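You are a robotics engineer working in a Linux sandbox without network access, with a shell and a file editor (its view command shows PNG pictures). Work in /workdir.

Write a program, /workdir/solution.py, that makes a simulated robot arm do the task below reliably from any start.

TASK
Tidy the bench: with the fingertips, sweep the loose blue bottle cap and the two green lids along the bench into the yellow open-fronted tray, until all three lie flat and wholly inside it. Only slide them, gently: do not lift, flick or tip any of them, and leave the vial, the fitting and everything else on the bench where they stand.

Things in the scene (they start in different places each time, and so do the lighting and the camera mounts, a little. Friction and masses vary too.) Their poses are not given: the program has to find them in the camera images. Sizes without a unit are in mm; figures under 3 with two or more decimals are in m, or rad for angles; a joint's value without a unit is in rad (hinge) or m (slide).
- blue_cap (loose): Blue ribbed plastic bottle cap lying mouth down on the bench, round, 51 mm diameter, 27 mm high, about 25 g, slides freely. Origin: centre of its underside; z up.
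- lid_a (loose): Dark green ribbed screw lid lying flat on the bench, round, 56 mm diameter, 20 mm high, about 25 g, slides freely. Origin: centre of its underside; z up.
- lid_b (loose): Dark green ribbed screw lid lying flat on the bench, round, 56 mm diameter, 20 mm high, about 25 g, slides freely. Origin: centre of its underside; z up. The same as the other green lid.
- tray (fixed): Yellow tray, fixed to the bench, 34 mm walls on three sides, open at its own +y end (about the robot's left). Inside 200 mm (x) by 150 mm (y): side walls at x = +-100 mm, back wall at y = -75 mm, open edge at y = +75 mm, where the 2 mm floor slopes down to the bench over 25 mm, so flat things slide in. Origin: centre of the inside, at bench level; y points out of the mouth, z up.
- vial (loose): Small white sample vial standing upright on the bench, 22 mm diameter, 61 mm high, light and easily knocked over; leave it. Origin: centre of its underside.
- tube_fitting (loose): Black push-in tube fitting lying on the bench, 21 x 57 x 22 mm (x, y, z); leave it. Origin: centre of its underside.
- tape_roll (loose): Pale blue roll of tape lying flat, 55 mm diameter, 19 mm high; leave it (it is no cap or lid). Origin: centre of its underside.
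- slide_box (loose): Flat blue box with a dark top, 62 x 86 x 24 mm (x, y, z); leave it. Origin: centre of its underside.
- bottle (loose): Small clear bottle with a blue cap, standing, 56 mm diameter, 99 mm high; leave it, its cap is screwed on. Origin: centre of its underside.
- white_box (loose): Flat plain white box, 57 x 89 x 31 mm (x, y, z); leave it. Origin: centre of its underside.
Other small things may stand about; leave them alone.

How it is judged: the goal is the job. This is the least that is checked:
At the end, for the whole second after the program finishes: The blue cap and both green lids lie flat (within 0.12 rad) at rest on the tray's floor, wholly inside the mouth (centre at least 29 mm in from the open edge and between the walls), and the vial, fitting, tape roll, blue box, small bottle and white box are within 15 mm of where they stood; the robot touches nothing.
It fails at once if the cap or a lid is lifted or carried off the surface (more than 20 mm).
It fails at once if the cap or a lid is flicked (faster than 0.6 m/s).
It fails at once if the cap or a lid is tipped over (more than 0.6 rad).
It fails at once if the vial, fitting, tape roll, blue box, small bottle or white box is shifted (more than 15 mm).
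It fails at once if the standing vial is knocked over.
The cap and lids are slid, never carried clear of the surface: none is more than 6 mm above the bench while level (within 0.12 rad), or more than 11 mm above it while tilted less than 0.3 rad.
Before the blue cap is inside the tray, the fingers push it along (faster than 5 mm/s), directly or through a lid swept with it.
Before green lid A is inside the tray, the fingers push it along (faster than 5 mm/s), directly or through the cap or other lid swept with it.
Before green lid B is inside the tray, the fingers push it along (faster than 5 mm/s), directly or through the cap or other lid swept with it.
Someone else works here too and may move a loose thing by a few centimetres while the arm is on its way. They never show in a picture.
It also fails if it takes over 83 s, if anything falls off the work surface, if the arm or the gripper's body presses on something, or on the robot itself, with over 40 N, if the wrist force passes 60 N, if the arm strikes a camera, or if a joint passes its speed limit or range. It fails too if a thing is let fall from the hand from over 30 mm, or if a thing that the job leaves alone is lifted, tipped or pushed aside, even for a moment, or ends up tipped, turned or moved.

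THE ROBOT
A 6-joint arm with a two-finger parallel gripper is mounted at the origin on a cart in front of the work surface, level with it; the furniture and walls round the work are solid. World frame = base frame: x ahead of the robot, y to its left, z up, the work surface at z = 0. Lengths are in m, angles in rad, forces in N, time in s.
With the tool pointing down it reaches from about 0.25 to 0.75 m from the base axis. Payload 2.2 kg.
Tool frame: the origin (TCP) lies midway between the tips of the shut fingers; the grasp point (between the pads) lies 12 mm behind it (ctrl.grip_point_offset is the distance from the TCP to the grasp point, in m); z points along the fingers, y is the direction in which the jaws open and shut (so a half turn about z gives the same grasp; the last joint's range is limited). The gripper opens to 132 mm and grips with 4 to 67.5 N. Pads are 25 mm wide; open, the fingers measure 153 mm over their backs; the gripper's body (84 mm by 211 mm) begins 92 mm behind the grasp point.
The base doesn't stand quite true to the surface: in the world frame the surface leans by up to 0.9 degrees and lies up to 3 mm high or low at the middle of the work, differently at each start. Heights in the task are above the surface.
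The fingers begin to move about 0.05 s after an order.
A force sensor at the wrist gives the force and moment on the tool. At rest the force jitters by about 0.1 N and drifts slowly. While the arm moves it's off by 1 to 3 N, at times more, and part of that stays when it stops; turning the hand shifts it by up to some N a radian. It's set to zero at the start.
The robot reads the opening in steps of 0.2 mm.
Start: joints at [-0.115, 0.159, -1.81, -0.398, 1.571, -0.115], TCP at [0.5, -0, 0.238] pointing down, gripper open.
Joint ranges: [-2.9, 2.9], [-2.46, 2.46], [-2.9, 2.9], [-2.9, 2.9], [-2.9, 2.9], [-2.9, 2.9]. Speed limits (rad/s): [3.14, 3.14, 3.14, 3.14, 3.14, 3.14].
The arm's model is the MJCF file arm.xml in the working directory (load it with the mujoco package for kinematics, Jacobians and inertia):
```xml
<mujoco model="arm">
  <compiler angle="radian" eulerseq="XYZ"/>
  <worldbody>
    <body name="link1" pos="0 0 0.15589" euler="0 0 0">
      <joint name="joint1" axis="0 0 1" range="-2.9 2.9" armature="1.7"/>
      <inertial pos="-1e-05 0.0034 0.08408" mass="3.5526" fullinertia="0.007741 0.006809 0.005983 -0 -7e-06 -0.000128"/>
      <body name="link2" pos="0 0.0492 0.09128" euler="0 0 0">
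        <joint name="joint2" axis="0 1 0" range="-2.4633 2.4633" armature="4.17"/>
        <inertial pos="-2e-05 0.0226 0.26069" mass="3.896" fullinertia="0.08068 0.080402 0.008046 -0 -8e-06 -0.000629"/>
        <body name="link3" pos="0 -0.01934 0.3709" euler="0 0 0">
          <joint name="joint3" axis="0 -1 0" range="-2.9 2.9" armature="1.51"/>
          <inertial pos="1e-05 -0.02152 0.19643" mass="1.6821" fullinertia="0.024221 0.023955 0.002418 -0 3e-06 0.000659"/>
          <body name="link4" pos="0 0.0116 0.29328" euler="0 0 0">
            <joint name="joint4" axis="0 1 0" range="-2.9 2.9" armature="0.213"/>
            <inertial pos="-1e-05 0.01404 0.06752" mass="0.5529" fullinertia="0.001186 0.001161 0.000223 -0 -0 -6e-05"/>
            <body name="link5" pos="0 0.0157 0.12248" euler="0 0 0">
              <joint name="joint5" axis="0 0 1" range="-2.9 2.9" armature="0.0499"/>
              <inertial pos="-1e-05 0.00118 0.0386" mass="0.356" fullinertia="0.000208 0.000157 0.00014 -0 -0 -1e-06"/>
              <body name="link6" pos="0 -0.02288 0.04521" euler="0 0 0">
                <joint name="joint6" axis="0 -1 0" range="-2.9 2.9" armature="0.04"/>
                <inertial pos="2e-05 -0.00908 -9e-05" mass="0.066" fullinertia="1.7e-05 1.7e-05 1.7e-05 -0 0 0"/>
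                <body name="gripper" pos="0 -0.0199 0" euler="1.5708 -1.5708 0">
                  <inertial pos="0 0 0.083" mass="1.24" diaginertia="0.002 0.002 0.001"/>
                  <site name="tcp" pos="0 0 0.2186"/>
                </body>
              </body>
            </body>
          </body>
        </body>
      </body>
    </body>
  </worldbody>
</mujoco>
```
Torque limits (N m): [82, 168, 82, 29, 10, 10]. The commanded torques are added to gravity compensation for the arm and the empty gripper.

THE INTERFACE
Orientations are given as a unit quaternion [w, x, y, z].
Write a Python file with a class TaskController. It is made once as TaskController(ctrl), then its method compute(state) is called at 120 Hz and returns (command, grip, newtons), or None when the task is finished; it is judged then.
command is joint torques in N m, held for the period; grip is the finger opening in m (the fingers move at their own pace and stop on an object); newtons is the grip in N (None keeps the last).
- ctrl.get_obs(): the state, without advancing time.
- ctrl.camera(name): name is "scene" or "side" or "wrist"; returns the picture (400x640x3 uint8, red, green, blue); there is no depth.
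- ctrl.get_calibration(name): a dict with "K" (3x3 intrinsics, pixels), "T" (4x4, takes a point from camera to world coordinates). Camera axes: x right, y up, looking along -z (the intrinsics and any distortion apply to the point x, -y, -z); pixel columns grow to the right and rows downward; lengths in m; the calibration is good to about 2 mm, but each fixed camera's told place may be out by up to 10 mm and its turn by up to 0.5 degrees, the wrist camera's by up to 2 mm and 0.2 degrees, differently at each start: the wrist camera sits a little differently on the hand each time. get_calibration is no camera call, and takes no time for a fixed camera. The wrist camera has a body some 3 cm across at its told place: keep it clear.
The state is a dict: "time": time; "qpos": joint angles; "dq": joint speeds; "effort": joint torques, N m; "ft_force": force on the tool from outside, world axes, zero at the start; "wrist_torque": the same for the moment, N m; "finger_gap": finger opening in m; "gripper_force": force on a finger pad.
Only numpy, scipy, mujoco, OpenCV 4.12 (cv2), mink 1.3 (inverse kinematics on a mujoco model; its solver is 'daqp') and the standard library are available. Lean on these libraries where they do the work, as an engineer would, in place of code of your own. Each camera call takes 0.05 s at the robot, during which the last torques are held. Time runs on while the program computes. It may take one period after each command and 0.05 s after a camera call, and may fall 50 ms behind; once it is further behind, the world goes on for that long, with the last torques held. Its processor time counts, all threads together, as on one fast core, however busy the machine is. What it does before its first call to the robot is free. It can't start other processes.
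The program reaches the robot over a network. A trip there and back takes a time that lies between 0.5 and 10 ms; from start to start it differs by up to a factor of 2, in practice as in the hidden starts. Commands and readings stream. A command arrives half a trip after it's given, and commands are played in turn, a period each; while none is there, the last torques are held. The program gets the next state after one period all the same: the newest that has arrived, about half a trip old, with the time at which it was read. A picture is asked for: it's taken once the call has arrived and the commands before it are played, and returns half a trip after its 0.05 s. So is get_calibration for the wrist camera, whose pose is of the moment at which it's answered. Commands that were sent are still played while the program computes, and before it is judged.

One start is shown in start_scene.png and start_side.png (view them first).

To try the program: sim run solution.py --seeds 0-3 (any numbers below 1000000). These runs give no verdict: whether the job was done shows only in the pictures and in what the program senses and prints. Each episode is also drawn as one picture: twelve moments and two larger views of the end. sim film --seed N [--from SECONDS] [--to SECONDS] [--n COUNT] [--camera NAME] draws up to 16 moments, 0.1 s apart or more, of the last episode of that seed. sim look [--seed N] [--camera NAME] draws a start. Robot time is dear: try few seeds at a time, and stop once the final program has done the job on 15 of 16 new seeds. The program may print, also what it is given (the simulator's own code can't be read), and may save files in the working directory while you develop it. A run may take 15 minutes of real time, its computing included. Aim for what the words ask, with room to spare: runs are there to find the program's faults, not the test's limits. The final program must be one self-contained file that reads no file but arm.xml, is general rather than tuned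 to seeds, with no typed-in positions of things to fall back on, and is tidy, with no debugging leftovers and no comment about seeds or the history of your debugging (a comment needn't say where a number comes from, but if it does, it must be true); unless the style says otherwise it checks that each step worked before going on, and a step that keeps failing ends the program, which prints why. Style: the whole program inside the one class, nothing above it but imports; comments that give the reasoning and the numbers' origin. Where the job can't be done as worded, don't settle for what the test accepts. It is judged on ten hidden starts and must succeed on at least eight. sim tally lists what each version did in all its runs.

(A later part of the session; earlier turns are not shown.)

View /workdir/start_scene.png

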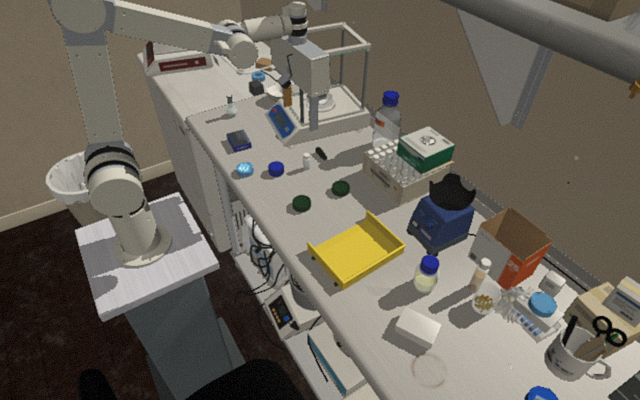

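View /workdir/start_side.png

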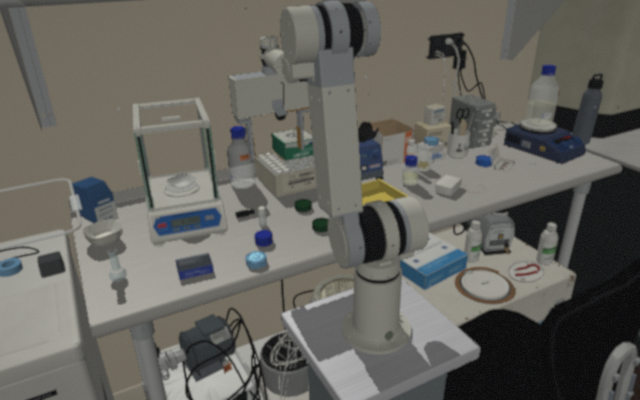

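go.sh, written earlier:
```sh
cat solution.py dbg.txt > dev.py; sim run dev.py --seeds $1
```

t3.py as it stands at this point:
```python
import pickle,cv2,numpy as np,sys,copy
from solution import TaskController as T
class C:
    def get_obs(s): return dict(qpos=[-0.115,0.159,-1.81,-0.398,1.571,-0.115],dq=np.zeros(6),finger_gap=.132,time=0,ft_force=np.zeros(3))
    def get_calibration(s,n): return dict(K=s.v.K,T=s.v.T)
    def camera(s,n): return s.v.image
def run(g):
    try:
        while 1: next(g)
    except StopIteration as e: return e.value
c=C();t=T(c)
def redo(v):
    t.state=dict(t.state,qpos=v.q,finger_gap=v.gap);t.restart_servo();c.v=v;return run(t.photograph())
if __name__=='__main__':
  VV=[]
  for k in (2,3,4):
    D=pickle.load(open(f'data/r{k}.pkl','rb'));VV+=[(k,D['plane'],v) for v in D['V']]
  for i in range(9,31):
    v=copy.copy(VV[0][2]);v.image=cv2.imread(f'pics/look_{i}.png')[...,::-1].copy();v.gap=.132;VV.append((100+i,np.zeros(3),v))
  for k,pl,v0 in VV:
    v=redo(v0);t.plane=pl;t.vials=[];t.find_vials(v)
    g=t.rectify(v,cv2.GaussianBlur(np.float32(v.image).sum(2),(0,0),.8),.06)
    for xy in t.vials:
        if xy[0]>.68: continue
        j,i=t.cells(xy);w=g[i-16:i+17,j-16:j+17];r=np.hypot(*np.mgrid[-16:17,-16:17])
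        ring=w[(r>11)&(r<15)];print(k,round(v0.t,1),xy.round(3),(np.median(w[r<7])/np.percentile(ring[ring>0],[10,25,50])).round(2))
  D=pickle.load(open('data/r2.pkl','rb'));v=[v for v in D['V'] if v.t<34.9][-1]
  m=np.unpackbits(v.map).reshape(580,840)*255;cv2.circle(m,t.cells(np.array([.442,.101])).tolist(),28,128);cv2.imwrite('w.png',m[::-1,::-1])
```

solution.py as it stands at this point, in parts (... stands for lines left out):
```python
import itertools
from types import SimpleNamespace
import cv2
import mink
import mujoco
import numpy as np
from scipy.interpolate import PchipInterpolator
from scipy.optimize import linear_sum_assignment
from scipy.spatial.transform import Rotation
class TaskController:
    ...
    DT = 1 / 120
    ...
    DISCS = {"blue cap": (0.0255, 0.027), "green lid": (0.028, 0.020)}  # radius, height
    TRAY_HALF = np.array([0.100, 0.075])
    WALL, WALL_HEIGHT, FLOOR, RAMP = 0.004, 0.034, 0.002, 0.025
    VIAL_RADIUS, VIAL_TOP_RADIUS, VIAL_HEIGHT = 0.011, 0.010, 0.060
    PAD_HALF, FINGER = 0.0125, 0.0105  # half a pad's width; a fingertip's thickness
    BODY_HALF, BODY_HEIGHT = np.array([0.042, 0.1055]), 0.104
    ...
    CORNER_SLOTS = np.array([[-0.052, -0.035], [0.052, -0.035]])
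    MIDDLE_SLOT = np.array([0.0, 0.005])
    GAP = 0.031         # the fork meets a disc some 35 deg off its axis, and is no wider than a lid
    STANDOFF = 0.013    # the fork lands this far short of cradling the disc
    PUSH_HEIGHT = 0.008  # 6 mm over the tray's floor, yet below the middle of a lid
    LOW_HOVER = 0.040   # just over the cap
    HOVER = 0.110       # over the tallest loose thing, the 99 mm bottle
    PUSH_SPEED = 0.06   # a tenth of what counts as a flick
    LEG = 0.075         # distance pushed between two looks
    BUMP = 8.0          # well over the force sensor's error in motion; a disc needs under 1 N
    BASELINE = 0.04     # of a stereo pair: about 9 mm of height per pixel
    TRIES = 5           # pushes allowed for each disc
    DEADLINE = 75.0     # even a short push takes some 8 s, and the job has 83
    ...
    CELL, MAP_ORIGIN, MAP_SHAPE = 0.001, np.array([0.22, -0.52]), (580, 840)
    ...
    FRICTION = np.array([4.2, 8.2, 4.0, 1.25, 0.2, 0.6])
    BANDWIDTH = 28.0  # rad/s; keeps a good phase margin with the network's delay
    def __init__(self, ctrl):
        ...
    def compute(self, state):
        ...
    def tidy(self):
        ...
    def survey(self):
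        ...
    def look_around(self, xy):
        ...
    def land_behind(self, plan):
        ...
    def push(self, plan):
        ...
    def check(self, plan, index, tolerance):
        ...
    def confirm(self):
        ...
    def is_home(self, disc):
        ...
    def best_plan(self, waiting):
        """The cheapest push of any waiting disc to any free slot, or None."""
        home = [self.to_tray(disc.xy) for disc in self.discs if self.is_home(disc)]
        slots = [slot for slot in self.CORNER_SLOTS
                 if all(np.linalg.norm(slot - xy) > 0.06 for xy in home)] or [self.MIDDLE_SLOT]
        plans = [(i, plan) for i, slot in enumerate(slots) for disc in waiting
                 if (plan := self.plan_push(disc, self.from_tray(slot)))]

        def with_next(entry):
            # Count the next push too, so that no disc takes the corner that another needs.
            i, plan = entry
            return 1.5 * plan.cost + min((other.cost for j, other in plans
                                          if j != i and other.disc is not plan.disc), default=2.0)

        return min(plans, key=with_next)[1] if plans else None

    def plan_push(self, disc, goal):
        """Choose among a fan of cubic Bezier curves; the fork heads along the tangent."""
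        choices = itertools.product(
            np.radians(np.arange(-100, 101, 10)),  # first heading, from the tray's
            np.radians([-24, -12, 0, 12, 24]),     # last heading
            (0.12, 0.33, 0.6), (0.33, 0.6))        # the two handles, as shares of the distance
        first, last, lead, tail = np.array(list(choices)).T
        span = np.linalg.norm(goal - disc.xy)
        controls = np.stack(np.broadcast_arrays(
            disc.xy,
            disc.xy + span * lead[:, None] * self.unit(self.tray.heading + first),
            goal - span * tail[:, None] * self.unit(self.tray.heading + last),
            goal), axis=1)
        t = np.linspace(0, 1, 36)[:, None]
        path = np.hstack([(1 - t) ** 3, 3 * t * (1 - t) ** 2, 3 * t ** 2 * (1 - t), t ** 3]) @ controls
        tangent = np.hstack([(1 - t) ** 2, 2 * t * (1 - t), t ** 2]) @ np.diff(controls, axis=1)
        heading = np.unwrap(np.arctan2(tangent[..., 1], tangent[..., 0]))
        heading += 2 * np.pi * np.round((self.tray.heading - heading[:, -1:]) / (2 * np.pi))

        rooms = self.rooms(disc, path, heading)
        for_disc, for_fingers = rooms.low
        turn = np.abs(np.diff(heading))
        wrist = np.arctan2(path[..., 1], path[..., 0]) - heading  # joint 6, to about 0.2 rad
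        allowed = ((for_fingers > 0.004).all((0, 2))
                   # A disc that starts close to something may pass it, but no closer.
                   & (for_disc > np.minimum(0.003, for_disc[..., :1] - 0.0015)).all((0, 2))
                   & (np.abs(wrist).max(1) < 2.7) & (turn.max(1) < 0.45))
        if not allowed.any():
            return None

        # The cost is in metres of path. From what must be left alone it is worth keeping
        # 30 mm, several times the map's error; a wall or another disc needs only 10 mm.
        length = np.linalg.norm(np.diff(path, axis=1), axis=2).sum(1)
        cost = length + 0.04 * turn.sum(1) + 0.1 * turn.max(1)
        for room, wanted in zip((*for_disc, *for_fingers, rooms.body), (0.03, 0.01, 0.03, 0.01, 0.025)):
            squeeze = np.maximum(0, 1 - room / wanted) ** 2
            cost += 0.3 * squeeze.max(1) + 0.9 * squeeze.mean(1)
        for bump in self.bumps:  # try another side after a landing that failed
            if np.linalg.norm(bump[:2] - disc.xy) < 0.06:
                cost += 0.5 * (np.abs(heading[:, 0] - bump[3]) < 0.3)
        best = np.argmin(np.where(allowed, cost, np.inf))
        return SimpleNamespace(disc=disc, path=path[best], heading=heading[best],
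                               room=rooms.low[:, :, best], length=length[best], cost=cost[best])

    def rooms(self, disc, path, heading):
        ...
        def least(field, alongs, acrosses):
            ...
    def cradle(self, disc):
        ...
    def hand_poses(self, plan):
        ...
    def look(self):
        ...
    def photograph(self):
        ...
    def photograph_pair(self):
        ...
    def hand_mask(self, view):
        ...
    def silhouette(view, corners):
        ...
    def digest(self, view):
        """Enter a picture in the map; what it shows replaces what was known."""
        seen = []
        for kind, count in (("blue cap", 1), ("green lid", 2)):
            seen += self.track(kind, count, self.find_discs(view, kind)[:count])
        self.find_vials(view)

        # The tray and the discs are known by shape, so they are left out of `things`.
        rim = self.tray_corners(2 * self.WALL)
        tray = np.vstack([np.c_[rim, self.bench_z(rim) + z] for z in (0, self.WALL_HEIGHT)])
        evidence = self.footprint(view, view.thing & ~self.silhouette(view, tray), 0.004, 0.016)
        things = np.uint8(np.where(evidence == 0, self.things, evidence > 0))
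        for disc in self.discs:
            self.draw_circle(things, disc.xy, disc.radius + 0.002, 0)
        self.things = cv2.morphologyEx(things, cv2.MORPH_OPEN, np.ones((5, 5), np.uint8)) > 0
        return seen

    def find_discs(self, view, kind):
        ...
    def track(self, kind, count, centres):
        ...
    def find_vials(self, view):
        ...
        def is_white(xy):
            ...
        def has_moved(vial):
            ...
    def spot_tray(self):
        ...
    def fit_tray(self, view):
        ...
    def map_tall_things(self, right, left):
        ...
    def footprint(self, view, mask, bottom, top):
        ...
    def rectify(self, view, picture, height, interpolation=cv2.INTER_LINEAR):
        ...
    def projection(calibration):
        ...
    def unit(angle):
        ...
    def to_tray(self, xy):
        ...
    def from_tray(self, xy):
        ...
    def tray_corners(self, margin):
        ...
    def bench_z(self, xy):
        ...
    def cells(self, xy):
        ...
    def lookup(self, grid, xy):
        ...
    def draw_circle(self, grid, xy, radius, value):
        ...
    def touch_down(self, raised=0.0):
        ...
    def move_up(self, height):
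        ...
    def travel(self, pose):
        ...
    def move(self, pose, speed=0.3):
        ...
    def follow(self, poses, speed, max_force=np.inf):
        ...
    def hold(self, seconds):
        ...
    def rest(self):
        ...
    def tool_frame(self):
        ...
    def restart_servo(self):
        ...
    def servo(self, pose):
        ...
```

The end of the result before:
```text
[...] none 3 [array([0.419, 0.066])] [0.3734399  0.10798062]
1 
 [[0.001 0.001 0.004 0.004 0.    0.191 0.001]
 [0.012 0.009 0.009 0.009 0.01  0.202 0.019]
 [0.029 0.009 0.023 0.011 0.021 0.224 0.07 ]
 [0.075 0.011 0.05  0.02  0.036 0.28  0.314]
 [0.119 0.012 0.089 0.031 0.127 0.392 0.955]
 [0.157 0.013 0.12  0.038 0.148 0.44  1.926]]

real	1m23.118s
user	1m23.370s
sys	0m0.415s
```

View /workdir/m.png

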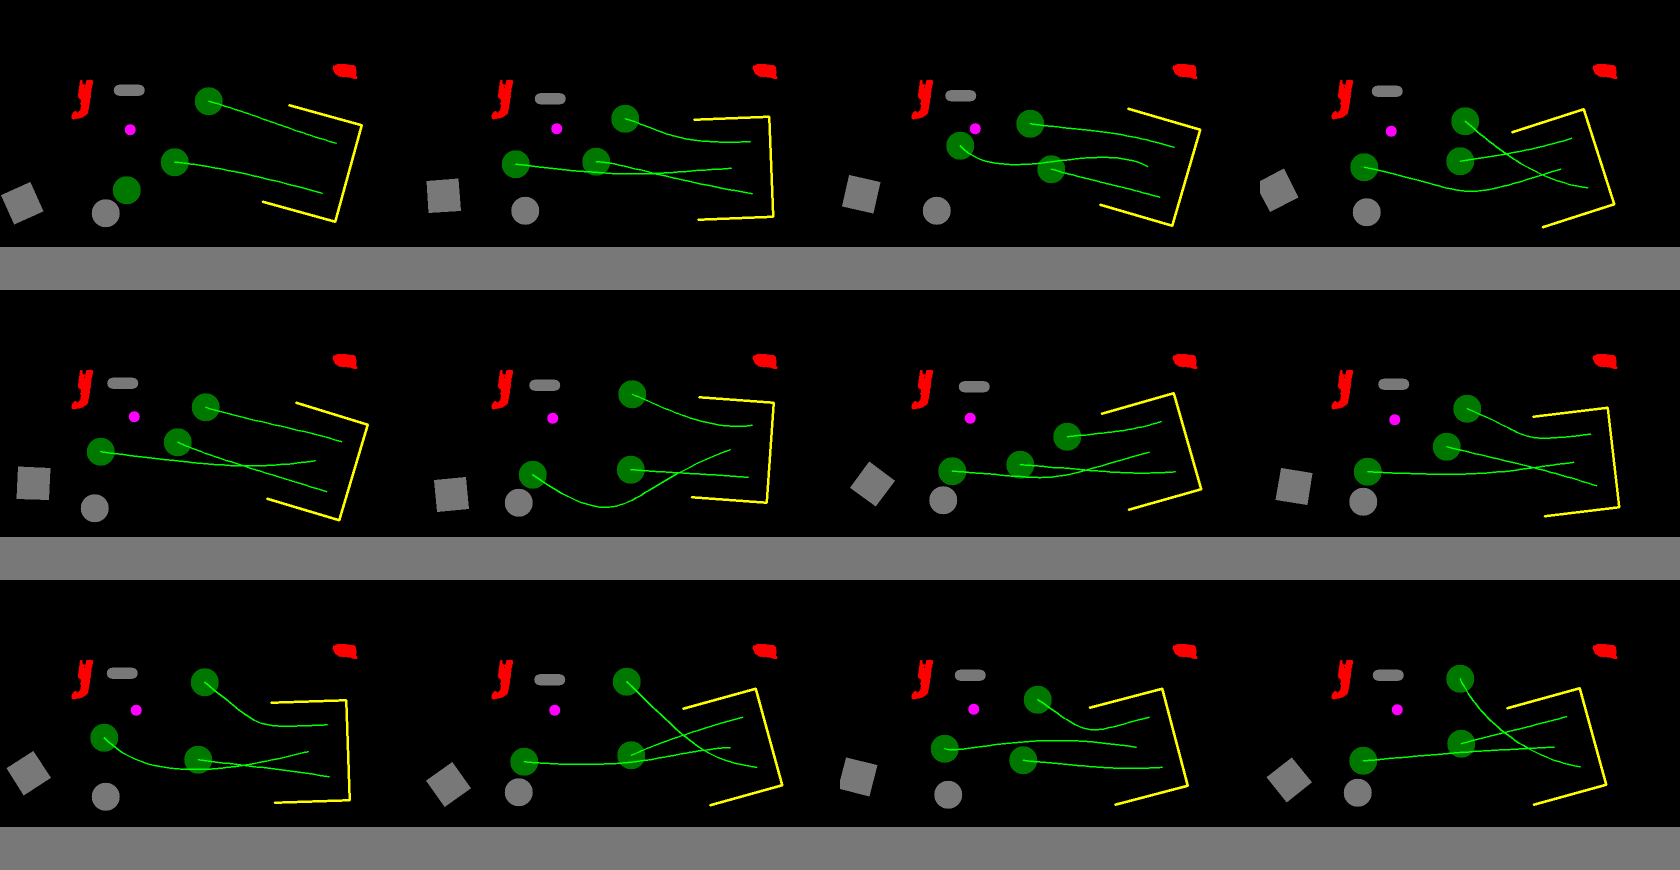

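```bash
cd /workdir; python - <<'E'
s=open('solution.py').read()
def rep(a,b):
    global s
    assert s.count(a)==1,(a,s.count(a)); s=s.replace(a,b)
rep("        self.find_vials(view)\n","        if self.pose[2] > self.LOW_HOVER / 2:  # lower down, its top is seen too much from the side\n            self.find_vials(view)\n")
rep("(0.12, 0.33, 0.6), (0.33, 0.6))        #","(0.1, 0.2, 0.33, 0.55), (0.33, 0.6))   #")
rep("np.abs(wrist).max(1) < 2.7)","np.abs(wrist).max(1) < 2.75)")
open('solution.py','w').write(s)
E
sed -i 's/range(150)/range(int(sys.argv[1]))/' t4.py; sed 's/^        if not allowed.any():/        if not allowed.any(): print((for_fingers>.004).all(2).sum(1),(for_disc>np.minimum(.003,for_disc[...,:1]-.0015)).all(2).sum(1),for_disc[:,0,0],np.degrees(heading[(for_fingers[0]>.004).all(1),0]).round())\n&/' solution.py > sol2.py; sed 's/from solution/from sol2/' t3.py > t3b.py; sed 's/from t3 /from t3b /' t4.py > t4b.py; python t4b.py 12
```

```text
[138  86] [631 109] [0.0115907 0.0781969] [-115. -115. -115. -115. -115. -115. -115. -115. -115. -115. -115. -115.
 -115. -115. -115. -115. -115. -115. -115. -115. -115. -115. -115. -115.
 -115. -115. -115. -115. -115. -115. -115. -105. -105. -105. -105. -105.
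 -105. -105. -105. -105. -105. -105. -105. -105. -105. -105. -105. -105.
 -105. -105. -105. -105. -105. -105. -105. -105. -105. -105. -105. -105.
 -105. -105. -105. -105.  -95.  -95.  -95.  -95.  -95.  -95.  -95.  -95.
  -95.  -95.  -95.  -95.  -95.  -95.  -95.  -95.  -95.  -95.  -95.  -95.
  -95.  -95.  -95.  -95.  -95.  -95.  -95.  -95.  -95.  -95.  -95.  -85.
  -85.  -85.  -85.  -85.  -85.  -85.  -85.  -85.  -85.  -85.  -85.  -85.
  -85.  -85.  -85.  -85.  -85.  -85.  -85.  -85.  -85.  -85.  -85.  -85.
  -85.  -85.  -75.  -75.  -75.  -75.  -75.  -75.  -75.  -75.  -75.  -75.
  -75.  -75.  -75.  -75.  -75.  -65.]
[224  34] [596  35] [0.0115907 0.0781969] [-115. -115. -115. -115. -115. -115. -115. -115. -115. -115. -115. -115.
 -115. -115. -115. -115. -115. -115. -115. -115. -115. -115. -115. -115.
 -115. -115. -115. -115. -115. -115. -115. -115. -115. -115. -115. -115.
 -115. -115. -115. -115. -105. -105. -105. -105. -105. -105. -105. -105.
 -105. -105. -105. -105. -105. -105. -105. -105. -105. -105. -105. -105.
 -105. -105. -105. -105. -105. -105. -105. -105. -105. -105. -105. -105.
 -105. -105. -105. -105. -105. -105. -105. -105.  -95.  -95.  -95.  -95.
  -95.  -95.  -95.  -95.  -95.  -95.  -95.  -95.  -95.  -95.  -95.  -95.
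  -95.  -95.  -95.  -95.  -95.  -95.  -95.  -95.  -95.  -95.  -95.  -95.
  -95.  -95.  -95.  -95.  -95.  -95.  -95.  -95.  -95.  -95.  -95.  -95.
  -85.  -85.  -85.  -85.  -85.  -85.  -85.  -85.  -85.  -85.  -85.  -85.
  -85.  -85.  -85.  -85.  -85.  -85.  -85.  -85.  -85.  -85.  -85.  -85.
  -85.  -85.  -85.  -85.  -85.  -85.  -85.  -85.  -85.  -85.  -85.  -85.
  -85.  -85.  -85.  -85.  -75.  -75.  -75.  -75.  -75.  -75.  -75.  -75.
  -75.  -75.  -75.  -75.  -75.  -75.  -75.  -75.  -75.  -75.  -75.  -75.
  -75.  -75.  -75.  -75.  -75.  -75.  -75.  -75.  -75.  -75.  -75.  -75.
  -75.  -75.  -75.  -75.  -65.  -65.  -65.  -65.  -65.  -65.  -65.  -65.
  -65.  -65.  -65.  -65.  -65.  -65.  -65.  -65.  -65.  -65.  -65.  -65.
  -65.  -65.  -65.  -65.  -55.  -55.  -55.  -55.]
[354  13] [765  19] [0.02836589 0.0817721 ] [-204. -204. -204. -204. -204. -204. -204. -194. -194. -194. -194. -194.
 -194. -194. -184. -184. -184. -184. -184. -184. -184. -184. -174. -174.
 -174. -174. -174. -174. -174. -174. -174. -174. -174. -164. -164. -164.
 -164. -164. -164. -164. -164. -164. -164. -164. -164. -164. -164. -164.
 -164. -164. -154. -154. -154. -154. -154. -154. -154. -154. -154. -154.
 -154. -154. -154. -154. -154. -154. -154. -154. -154. -154. -154. -154.
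 -154. -154. -154. -154. -154. -154. -154. -154. -154. -154. -154. -154.
 -154. -154. -144. -144. -144. -144. -144. -144. -144. -144. -144. -144.
 -144. -144. -144. -144. -144. -144. -144. -144. -144. -144. -144. -144.
 -144. -144. -144. -144. -144. -144. -144. -144. -144. -144. -144. -144.
 -144. -144. -144. -144. -144. -134. -134. -134. -134. -134. -134. -134.
 -134. -134. -134. -134. -134. -134. -134. -134. -134. -134. -134. -134.
 -134. -134. -134. -134. -134. -134. -134. -134. -134. -134. -134. -134.
 -134. -134. -134. -134. -134. -134. -134. -134. -124. -124. -124. -124.
 -124. -124. -124. -124. -124. -124. -124. -124. -124. -124. -124. -124.
 -124. -124. -124. -124. -124. -124. -124. -124. -124. -124. -124. -124.
 -124. -124. -124. -124. -124. -124. -124. -124. -124. -124. -124. -114.
 -114. -114. -114. -114. -114. -114. -114. -114. -114. -114. -114. -114.
 -114. -114. -114. -114. -114. -114. -114. -114. -114. -114. -114. -114.
 -114. -114. -114. -114. -114. -114. -114. -114. -114. -114. -114. -114.
 -114. -114. -104. -104. -104. -104. -104. -104. -104. -104. -104. -104.
 -104. -104. -104. -104. -104. -104. -104. -104. -104. -104. -104. -104.
 -104. -104. -104. -104. -104. -104. -104. -104. -104. -104. -104. -104.
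 -104. -104. -104. -104. -104.  -94.  -94.  -94.  -94.  -94.  -94.  -94.
  -94.  -94.  -94.  -94.  -94.  -94.  -94.  -94.  -94.  -94.  -94.  -94.
  -94.  -94.  -94.  -94.  -94.  -94.  -94.  -94.  -94.  -94.  -94.  -94.
  -94.  -94.  -94.  -94.  -94.  -94.  -94.  -84.  -84.  -84.  -84.  -84.
  -84.  -84.  -84.  -84.  -84.  -84.  -84.  -84.  -84.  -84.  -84.  -84.
  -84.  -84.  -84.  -84.  -84.  -84.  -84.  -84.  -84.  -84.  -84.  -84.
  -84.  -84.  -84.  -84.  -84.  -84.]
[ 0 80] [636  83] [0.00639689 0.05449148] []
[  0 146] [637 170] [0.00639689 0.05449148] []
[ 0 82] [636  85] [0.00639689 0.05449148] []
[  0 836] [649 836] [0.00639689 0.24472561] []
none 3 [array([0.419, 0.066])] [0.3734399  0.10798062]
[409  95] [554 112] [0.02433799 0.0737256 ] [-159. -159. -159. -159. -159. -159. -159. -159. -159. -159. -159. -159.
 -159. -159. -159. -159. -159. -159. -159. -159. -159. -159. -159. -159.
 -159. -159. -159. -159. -159. -159. -159. -159. -159. -159. -159. -159.
 -159. -159. -159. -149. -149. -149. -149. -149. -149. -149. -149. -149.
 -149. -149. -149. -149. -149. -149. -149. -149. -149. -149. -149. -149.
 -149. -149. -149. -149. -149. -149. -149. -149. -149. -149. -149. -149.
 -149. -149. -149. -149. -149. -149. -139. -139. -139. -139. -139. -139.
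 -139. -139. -139. -139. -139. -139. -139. -139. -139. -139. -139. -139.
 -139. -139. -139. -139. -139. -139. -139. -139. -139. -139. -139. -139.
 -139. -139. -139. -139. -139. -139. -139. -139. -139. -129. -129. -129.
 -129. -129. -129. -129. -129. -129. -129. -129. -129. -129. -129. -129.
 -129. -129. -129. -129. -129. -129. -129. -129. -129. -129. -129. -129.
 -129. -129. -129. -129. -129. -129. -129. -129. -129. -129. -129. -129.
 -129. -119. -119. -119. -119. -119. -119. -119. -119. -119. -119. -119.
 -119. -119. -119. -119. -119. -119. -119. -119. -119. -119. -119. -119.
 -119. -119. -119. -119. -119. -119. -119. -119. -119. -119. -119. -119.
 -119. -119. -119. -119. -119. -109. -109. -109. -109. -109. -109. -109.
 -109. -109. -109. -109. -109. -109. -109. -109. -109. -109. -109. -109.
 -109. -109. -109. -109. -109. -109. -109. -109. -109. -109. -109. -109.
 -109. -109. -109. -109. -109. -109. -109. -109. -109.  -99.  -99.  -99.
  -99.  -99.  -99.  -99.  -99.  -99.  -99.  -99.  -99.  -99.  -99.  -99.
  -99.  -99.  -99.  -99.  -99.  -99.  -99.  -99.  -99.  -99.  -99.  -99.
  -99.  -99.  -99.  -99.  -99.  -99.  -99.  -99.  -99.  -99.  -99.  -99.
  -99.  -89.  -89.  -89.  -89.  -89.  -89.  -89.  -89.  -89.  -89.  -89.
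  -89.  -89.  -89.  -89.  -89.  -89.  -89.  -89.  -89.  -89.  -89.  -89.
  -89.  -89.  -89.  -89.  -89.  -89.  -89.  -89.  -89.  -89.  -89.  -89.
  -89.  -89.  -89.  -89.  -89.  -79.  -79.  -79.  -79.  -79.  -79.  -79.
  -79.  -79.  -79.  -79.  -79.  -79.  -79.  -79.  -79.  -79.  -79.  -79.
  -79.  -79.  -79.  -79.  -79.  -79.  -79.  -79.  -79.  -79.  -79.  -79.
  -79.  -79.  -79.  -79.  -79.  -79.  -69.  -69.  -69.  -69.  -69.  -69.
  -69.  -69.  -69.  -69.  -69.  -69.  -69.  -59.  -59.  -59.  -59.  -59.
  -59.  -59.  -59.  -49.  -49.  -49.  -49.  -49.  -49.  -49.  -39.  -39.
  -39.  -39.  -39.  -39.  -29.  -29.  -29.  -29.  -19.  -19.  -19.  -19.
   -9.   -9.   -9.   -9.    1.    1.    1.    1.   11.   11.   11.   11.
   11.]
[356 100] [481 134] [0.02433799 0.0737256 ] [-159. -159. -159. -159. -159. -159. -159. -159. -159. -159. -159. -159.
 -159. -159. -159. -159. -159. -159. -159. -159. -159. -159. -159. -159.
 -159. -159. -159. -159. -159. -159. -159. -159. -159. -159. -159. -159.
 -159. -159. -159. -149. -149. -149. -149. -149. -149. -149. -149. -149.
 -149. -149. -149. -149. -149. -149. -149. -149. -149. -149. -149. -149.
 -149. -149. -149. -149. -149. -149. -149. -149. -149. -149. -149. -149.
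 -149. -149. -149. -149. -149. -149. -149. -139. -139. -139. -139. -139.
 -139. -139. -139. -139. -139. -139. -139. -139. -139. -139. -139. -139.
 -139. -139. -139. -139. -139. -139. -139. -139. -139. -139. -139. -139.
 -139. -139. -139. -139. -139. -139. -139. -139. -139. -139. -129. -129.
 -129. -129. -129. -129. -129. -129. -129. -129. -129. -129. -129. -129.
 -129. -129. -129. -129. -129. -129. -129. -129. -129. -129. -129. -129.
 -129. -129. -129. -129. -129. -129. -129. -129. -129. -129. -129. -129.
 -129. -119. -119. -119. -119. -119. -119. -119. -119. -119. -119. -119.
 -119. -119. -119. -119. -119. -119. -119. -119. -119. -119. -119. -119.
 -119. -119. -119. -119. -119. -119. -119. -119. -119. -119. -119. -119.
 -119. -119. -119. -119. -109. -109. -109. -109. -109. -109. -109. -109.
 -109. -109. -109. -109. -109. -109. -109. -109. -109. -109. -109. -109.
 -109. -109. -109. -109. -109. -109. -109. -109. -109. -109. -109. -109.
 -109. -109. -109. -109. -109. -109. -109.  -99.  -99.  -99.  -99.  -99.
  -99.  -99.  -99.  -99.  -99.  -99.  -99.  -99.  -99.  -99.  -99.  -99.
  -99.  -99.  -99.  -99.  -99.  -99.  -99.  -99.  -99.  -99.  -99.  -99.
  -99.  -99.  -99.  -99.  -99.  -99.  -99.  -99.  -99.  -89.  -89.  -89.
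  -89.  -89.  -89.  -89.  -89.  -89.  -89.  -89.  -89.  -89.  -89.  -89.
  -89.  -89.  -89.  -89.  -89.  -89.  -89.  -89.  -89.  -89.  -89.  -89.
  -89.  -89.  -89.  -89.  -89.  -89.  -89.  -89.  -89.  -89.  -79.  -79.
  -79.  -79.  -79.  -79.  -79.  -79.  -79.  -79.  -79.  -79.  -79.  -79.
  -79.  -79.  -79.  -79.  -79.  -79.  -79.  -79.  -79.  -79.  -79.  -79.
  -79.  -79.  -79.  -79.  -79.  -79.  -79.  -79.  -69.  -69.  -69.  -69.
  -69.  -59.  -59.  -59.  -49.  -49.  -39.  -29.]
[409 145] [554 155] [0.02433799 0.0737256 ] [-159. -159. -159. -159. -159. -159. -159. -159. -159. -159. -159. -159.
 -159. -159. -159. -159. -159. -159. -159. -159. -159. -159. -159. -159.
 -159. -159. -159. -159. -159. -159. -159. -159. -159. -159. -159. -159.
 -159. -159. -159. -149. -149. -149. -149. -149. -149. -149. -149. -149.
 -149. -149. -149. -149. -149. -149. -149. -149. -149. -149. -149. -149.
 -149. -149. -149. -149. -149. -149. -149. -149. -149. -149. -149. -149.
 -149. -149. -149. -149. -149. -149. -139. -139. -139. -139. -139. -139.
 -139. -139. -139. -139. -139. -139. -139. -139. -139. -139. -139. -139.
 -139. -139. -139. -139. -139. -139. -139. -139. -139. -139. -139. -139.
 -139. -139. -139. -139. -139. -139. -139. -139. -139. -129. -129. -129.
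 -129. -129. -129. -129. -129. -129. -129. -129. -129. -129. -129. -129.
 -129. -129. -129. -129. -129. -129. -129. -129. -129. -129. -129. -129.
 -129. -129. -129. -129. -129. -129. -129. -129. -129. -129. -129. -129.
 -129. -119. -119. -119. -119. -119. -119. -119. -119. -119. -119. -119.
 -119. -119. -119. -119. -119. -119. -119. -119. -119. -119. -119. -119.
 -119. -119. -119. -119. -119. -119. -119. -119. -119. -119. -119. -119.
 -119. -119. -119. -119. -119. -109. -109. -109. -109. -109. -109. -109.
 -109. -109. -109. -109. -109. -109. -109. -109. -109. -109. -109. -109.
 -109. -109. -109. -109. -109. -109. -109. -109. -109. -109. -109. -109.
 -109. -109. -109. -109. -109. -109. -109. -109. -109.  -99.  -99.  -99.
  -99.  -99.  -99.  -99.  -99.  -99.  -99.  -99.  -99.  -99.  -99.  -99.
  -99.  -99.  -99.  -99.  -99.  -99.  -99.  -99.  -99.  -99.  -99.  -99.
  -99.  -99.  -99.  -99.  -99.  -99.  -99.  -99.  -99.  -99.  -99.  -99.
  -99.  -89.  -89.  -89.  -89.  -89.  -89.  -89.  -89.  -89.  -89.  -89.
  -89.  -89.  -89.  -89.  -89.  -89.  -89.  -89.  -89.  -89.  -89.  -89.
  -89.  -89.  -89.  -89.  -89.  -89.  -89.  -89.  -89.  -89.  -89.  -89.
  -89.  -89.  -89.  -89.  -89.  -79.  -79.  -79.  -79.  -79.  -79.  -79.
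  -79.  -79.  -79.  -79.  -79.  -79.  -79.  -79.  -79.  -79.  -79.  -79.
  -79.  -79.  -79.  -79.  -79.  -79.  -79.  -79.  -79.  -79.  -79.  -79.
  -79.  -79.  -79.  -79.  -79.  -79.  -69.  -69.  -69.  -69.  -69.  -69.
  -69.  -69.  -69.  -69.  -69.  -69.  -69.  -59.  -59.  -59.  -59.  -59.
  -59.  -59.  -59.  -49.  -49.  -49.  -49.  -49.  -49.  -49.  -39.  -39.
  -39.  -39.  -39.  -39.  -29.  -29.  -29.  -29.  -19.  -19.  -19.  -19.
   -9.   -9.   -9.   -9.    1.    1.    1.    1.   11.   11.   11.   11.
   11.]
[423   0] [599   0] [0.0279845 0.0983628] [-205. -205. -205. -205. -205. -205. -205. -205. -205. -195. -195. -195.
 -195. -195. -195. -195. -195. -195. -185. -185. -185. -185. -185. -185.
 -185. -185. -185. -175. -175. -175. -175. -175. -175. -175. -175. -175.
 -175. -165. -165. -165. -165. -165. -165. -165. -165. -165. -165. -155.
 -155. -155. -155. -155. -155. -155. -155. -155. -155. -155. -155. -155.
 -145. -145. -145. -145. -145. -145. -145. -145. -145. -145. -145. -145.
 -145. -145. -145. -145. -145. -135. -135. -135. -135. -135. -135. -135.
 -135. -135. -135. -135. -135. -135. -135. -135. -135. -135. -135. -135.
 -135. -135. -135. -135. -135. -135. -135. -135. -135. -135. -135. -135.
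 -135. -135. -135. -135. -135. -135. -135. -135. -135. -125. -125. -125.
 -125. -125. -125. -125. -125. -125. -125. -125. -125. -125. -125. -125.
 -125. -125. -125. -125. -125. -125. -125. -125. -125. -125. -125. -125.
 -125. -125. -125. -125. -125. -125. -125. -125. -125. -125. -125. -125.
 -125. -115. -115. -115. -115. -115. -115. -115. -115. -115. -115. -115.
 -115. -115. -115. -115. -115. -115. -115. -115. -115. -115. -115. -115.
 -115. -115. -115. -115. -115. -115. -115. -115. -115. -115. -115. -115.
 -115. -115. -115. -115. -115. -105. -105. -105. -105. -105. -105. -105.
 -105. -105. -105. -105. -105. -105. -105. -105. -105. -105. -105. -105.
 -105. -105. -105. -105. -105. -105. -105. -105. -105. -105. -105. -105.
 -105. -105. -105. -105. -105. -105. -105. -105. -105.  -95.  -95.  -95.
  -95.  -95.  -95.  -95.  -95.  -95.  -95.  -95.  -95.  -95.  -95.  -95.
  -95.  -95.  -95.  -95.  -95.  -95.  -95.  -95.  -95.  -95.  -95.  -95.
  -95.  -95.  -95.  -95.  -95.  -95.  -95.  -95.  -95.  -95.  -95.  -95.
  -95.  -85.  -85.  -85.  -85.  -85.  -85.  -85.  -85.  -85.  -85.  -85.
  -85.  -85.  -85.  -85.  -85.  -85.  -85.  -85.  -85.  -85.  -85.  -85.
  -85.  -85.  -85.  -85.  -85.  -85.  -85.  -85.  -85.  -85.  -85.  -85.
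  -85.  -85.  -85.  -85.  -85.  -75.  -75.  -75.  -75.  -75.  -75.  -75.
  -75.  -75.  -75.  -75.  -75.  -75.  -75.  -75.  -75.  -75.  -75.  -75.
  -75.  -75.  -75.  -75.  -75.  -75.  -75.  -75.  -75.  -75.  -75.  -75.
  -75.  -75.  -75.  -75.  -75.  -75.  -75.  -75.  -75.  -65.  -65.  -65.
  -65.  -65.  -65.  -65.  -65.  -65.  -65.  -65.  -65.  -65.  -65.  -65.
  -65.  -65.  -65.  -65.  -65.  -65.  -65.  -65.  -65.  -65.  -65.  -65.
  -65.  -65.  -65.  -65.  -65.  -65.  -65.  -65.  -65.  -65.  -65.  -65.
  -65.  -55.  -55.  -55.  -55.  -55.  -55.  -55.  -55.  -55.  -55.  -55.
  -55.  -55.  -55.  -55.  -55.  -55.  -55.  -55.  -55.  -55.  -55.  -55.
  -55.  -55.  -55.]
[389  14] [546  15] [0.0279845 0.0983628] [-205. -205. -205. -205. -205. -205. -205. -205. -205. -195. -195. -195.
 -195. -195. -195. -195. -195. -185. -185. -185. -185. -185. -185. -185.
 -185. -175. -175. -175. -175. -175. -175. -175. -175. -165. -165. -165.
 -165. -165. -165. -165. -165. -165. -155. -155. -155. -155. -155. -155.
 -155. -155. -155. -155. -145. -145. -145. -145. -145. -145. -145. -145.
 -145. -145. -145. -145. -145. -145. -145. -135. -135. -135. -135. -135.
 -135. -135. -135. -135. -135. -135. -135. -135. -135. -135. -135. -135.
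 -135. -135. -135. -135. -135. -135. -135. -135. -135. -135. -135. -135.
 -135. -135. -135. -135. -125. -125. -125. -125. -125. -125. -125. -125.
 -125. -125. -125. -125. -125. -125. -125. -125. -125. -125. -125. -125.
 -125. -125. -125. -125. -125. -125. -125. -125. -125. -125. -125. -125.
 -125. -125. -125. -125. -125. -125. -125. -125. -115. -115. -115. -115.
 -115. -115. -115. -115. -115. -115. -115. -115. -115. -115. -115. -115.
 -115. -115. -115. -115. -115. -115. -115. -115. -115. -115. -115. -115.
 -115. -115. -115. -115. -115. -115. -115. -115. -115. -115. -115. -115.
 -105. -105. -105. -105. -105. -105. -105. -105. -105. -105. -105. -105.
 -105. -105. -105. -105. -105. -105. -105. -105. -105. -105. -105. -105.
 -105. -105. -105. -105. -105. -105. -105. -105. -105. -105. -105. -105.
 -105. -105. -105. -105.  -95.  -95.  -95.  -95.  -95.  -95.  -95.  -95.
  -95.  -95.  -95.  -95.  -95.  -95.  -95.  -95.  -95.  -95.  -95.  -95.
  -95.  -95.  -95.  -95.  -95.  -95.  -95.  -95.  -95.  -95.  -95.  -95.
  -95.  -95.  -95.  -95.  -95.  -95.  -95.  -95.  -85.  -85.  -85.  -85.
  -85.  -85.  -85.  -85.  -85.  -85.  -85.  -85.  -85.  -85.  -85.  -85.
  -85.  -85.  -85.  -85.  -85.  -85.  -85.  -85.  -85.  -85.  -85.  -85.
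  -85.  -85.  -85.  -85.  -85.  -85.  -85.  -85.  -85.  -85.  -85.  -75.
  -75.  -75.  -75.  -75.  -75.  -75.  -75.  -75.  -75.  -75.  -75.  -75.
  -75.  -75.  -75.  -75.  -75.  -75.  -75.  -75.  -75.  -75.  -75.  -75.
  -75.  -75.  -75.  -75.  -75.  -75.  -75.  -75.  -75.  -75.  -75.  -75.
  -75.  -65.  -65.  -65.  -65.  -65.  -65.  -65.  -65.  -65.  -65.  -65.
  -65.  -65.  -65.  -65.  -65.  -65.  -65.  -65.  -65.  -65.  -65.  -65.
  -65.  -65.  -65.  -65.  -65.  -65.  -65.  -65.  -65.  -65.  -65.  -55.
  -55.  -55.  -55.  -55.  -55.  -55.  -55.  -55.  -55.  -55.  -55.  -55.
  -55.  -55.  -55.  -55.  -55.]
1 
 [[0.012 0.009 0.009 0.006 0.    0.201 0.029]
 [0.02  0.009 0.016 0.01  0.009 0.21  0.04 ]
 [0.028 0.009 0.022 0.012 0.018 0.228 0.075]
 [0.08  0.011 0.049 0.022 0.031 0.28  0.361]
 [0.115 0.012 0.085 0.031 0.123 0.407 1.071]
 [0.15  0.013 0.113 0.037 0.134 0.432 1.525]]
```

```bash
cd /workdir; python - <<'E'
s=open('solution.py').read()
def rep(a,b):
    global s
    assert s.count(a)==1,(a,s.count(a)); s=s.replace(a,b)
rep('''        return min(plans, key=with_next)[1] if plans else None
''','''        if plans:
            return min(plans, key=with_next)[1]
        # No one curve gets there, so first work a disc a little way out into the open.
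        steps = 0.08 * self.unit(self.tray.heading + np.radians([-60, -30, 0, 30, 60]))
        plans = [self.plan_push(disc, disc.xy + step) for disc in waiting for step in steps]
        return min(filter(None, plans), key=lambda plan: plan.cost, default=None)
''')
open('solution.py','w').write(s)
E
rm sol2.py t3b.py t4b.py; python t4.py 12; sh go.sh 4-7
```

```text
0 
 [[0.006 0.009 0.006 0.006 0.    0.08  0.029]
 [0.01  0.009 0.008 0.009 0.01  0.167 0.041]
 [0.027 0.009 0.019 0.012 0.018 0.22  0.076]
 [0.075 0.011 0.045 0.022 0.033 0.28  0.386]
 [0.115 0.012 0.085 0.033 0.121 0.407 1.066]
 [0.15  0.19  0.113 0.21  0.134 0.432 1.525]]
seed 4: ran (55.59 s, 0.8 s of it while the program computed)
  peaks (forces smoothed over 0.04 s; joint_speed as a share of its limit): {'wrist_N': 13.71, 'joint_speed': 0.28}
  printed:
    t=7.8 blue cap [ 0.471 -0.087] hd [-99. -99.] room byst [106.  70.] solid [15. 19.] body 104
    t=21.7 green lid [ 0.593 -0.088] hd [-109.  -75.] room byst [69. 54.] solid [13. 30.] body 7
      t=24.7 VIALS [[0.55, 0.002], [0.544, 0.039]]
    t=35.9 green lid [0.447 0.1  ] hd [-79. -87.] room byst [41. 40.] solid [11. 34.] body 24
      t=38.2 VIALS [[0.525, 0.047], [0.55, 0.002], [0.544, 0.039]]
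    Done. Centres in the tray's frame (mm): blue cap [-53. -37.] green lid [ 53. -36.] green lid [0. 4.]
    errs [[1.4, 1.4, 1.4, 1.5, 2.3, 0.8, 0.8], [1.0, 0.0, 0.0, 1.1, 0.7, 1.0, 0.8], [1.0, 1.4, 1.4, 0.4, 0.2, 0.7, 0.8, 1.1, 0.7]]
    touch mm [3.8 3.  1.9 2.9] res [ 0.1  0.  -0.1  0.1]
    dump 5
seed 5: ran (55.35 s, 0.45 s of it while the program computed)
  peaks (forces smoothed over 0.04 s; joint_speed as a share of its limit): {'wrist_N': 9.86, 'joint_speed': 0.29}
  printed:
    t=8.4 green lid [ 0.443 -0.088] hd [-95. -95.] room byst [127.  91.] solid [12. 18.] body 103
    t=21.3 green lid [0.447 0.109] hd [-95. -83.] room byst [30. 27.] solid [12. 21.] body 14
    t=40.0 blue cap [ 0.552 -0.061] hd [-105. -107.] room byst [ 2. 10.] solid [13. 29.] body 65
    Done. Centres in the tray's frame (mm): blue cap [-2.  3.] green lid [ 52. -37.] green lid [-53. -37.]
    errs [[1.0, 1.0, 1.0, 1.7, 2.1, 2.1, 1.8], [2.0, 2.0, 2.0, 2.1, 1.9, 1.7, 2.1, 2.2, 2.3, 1.9], [1.4, 1.4, 1.4, 2.3, 3.1, 2.6, 1.5]]
    touch mm [-3.2  0.2  2.8  0.5] res [-0.1 -0.   0.1  0. ]
    dump 6
seed 6: ran (65.79 s, 0.83 s of it while the program computed)
  peaks (forces smoothed over 0.04 s; joint_speed as a share of its limit): {'wrist_N': 10.11, 'joint_speed': 0.52}
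  printed:
    t=12.3 green lid [ 0.489 -0.073] hd [-103. -105.] room byst [94. 63.] solid [12. 25.] body 105
    t=27.0 green lid [0.429 0.11 ] hd [-83. -69.] room byst [ 9. 10.] solid [12. 31.] body 26
      t=30.5 VIALS [[0.504, 0.062], [0.535, 0.056]]
    t=50.1 blue cap [ 0.584 -0.113] hd [-113. -117.] room byst [78. 56.] solid [14. 24.] body 29
    Done. Centres in the tray's frame (mm): blue cap [1. 3.] green lid [-53. -35.] green lid [ 53. -35.]
    errs [[2.0, 2.0, 2.0, 0.0, 1.0, 1.1, 0.4, 0.8], [1.4, 1.0, 1.0, 0.3, 0.8, 0.2, 0.9, 0.4, 0.6, 0.4], [1.0, 1.0, 1.0, 0.3, 0.3, 0.5, 0.8]]
    touch mm [2.3 2.8 4.1 1.5] res [ 0.1 -0.   0.1 -0.1]
    dump 7
seed 7: stopped at 37.18 s: the arm or the gripper's body pressed on something with over 40 N (arm wrist2 on wall_shelf_c2) (37.18 s, 0.66 s of it while the program computed)
  peaks (forces smoothed over 0.04 s; joint_speed as a share of its limit): {'wrist_N': 9.56, 'joint_speed': 0.47}
  printed:
    t=8.1 green lid [ 0.453 -0.058] hd [-96. -96.] room byst [103.  67.] solid [13. 20.] body 116
    t=21.5 green lid [ 0.593 -0.091] hd [-116.  -84.] room byst [108.  70.] solid [12. 21.] body 20
      t=34.9 blue cap moved [0.437 0.083] [ 0.693 -0.404]
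seed 4 drawn, picture: /workdir/pics/film_10_4.png
seed 5 drawn, picture: /workdir/pics/film_10_5.png
seed 6 drawn, picture: /workdir/pics/film_10_6.png
seed 7 drawn, picture: /workdir/pics/film_10_7.png
4 run
```

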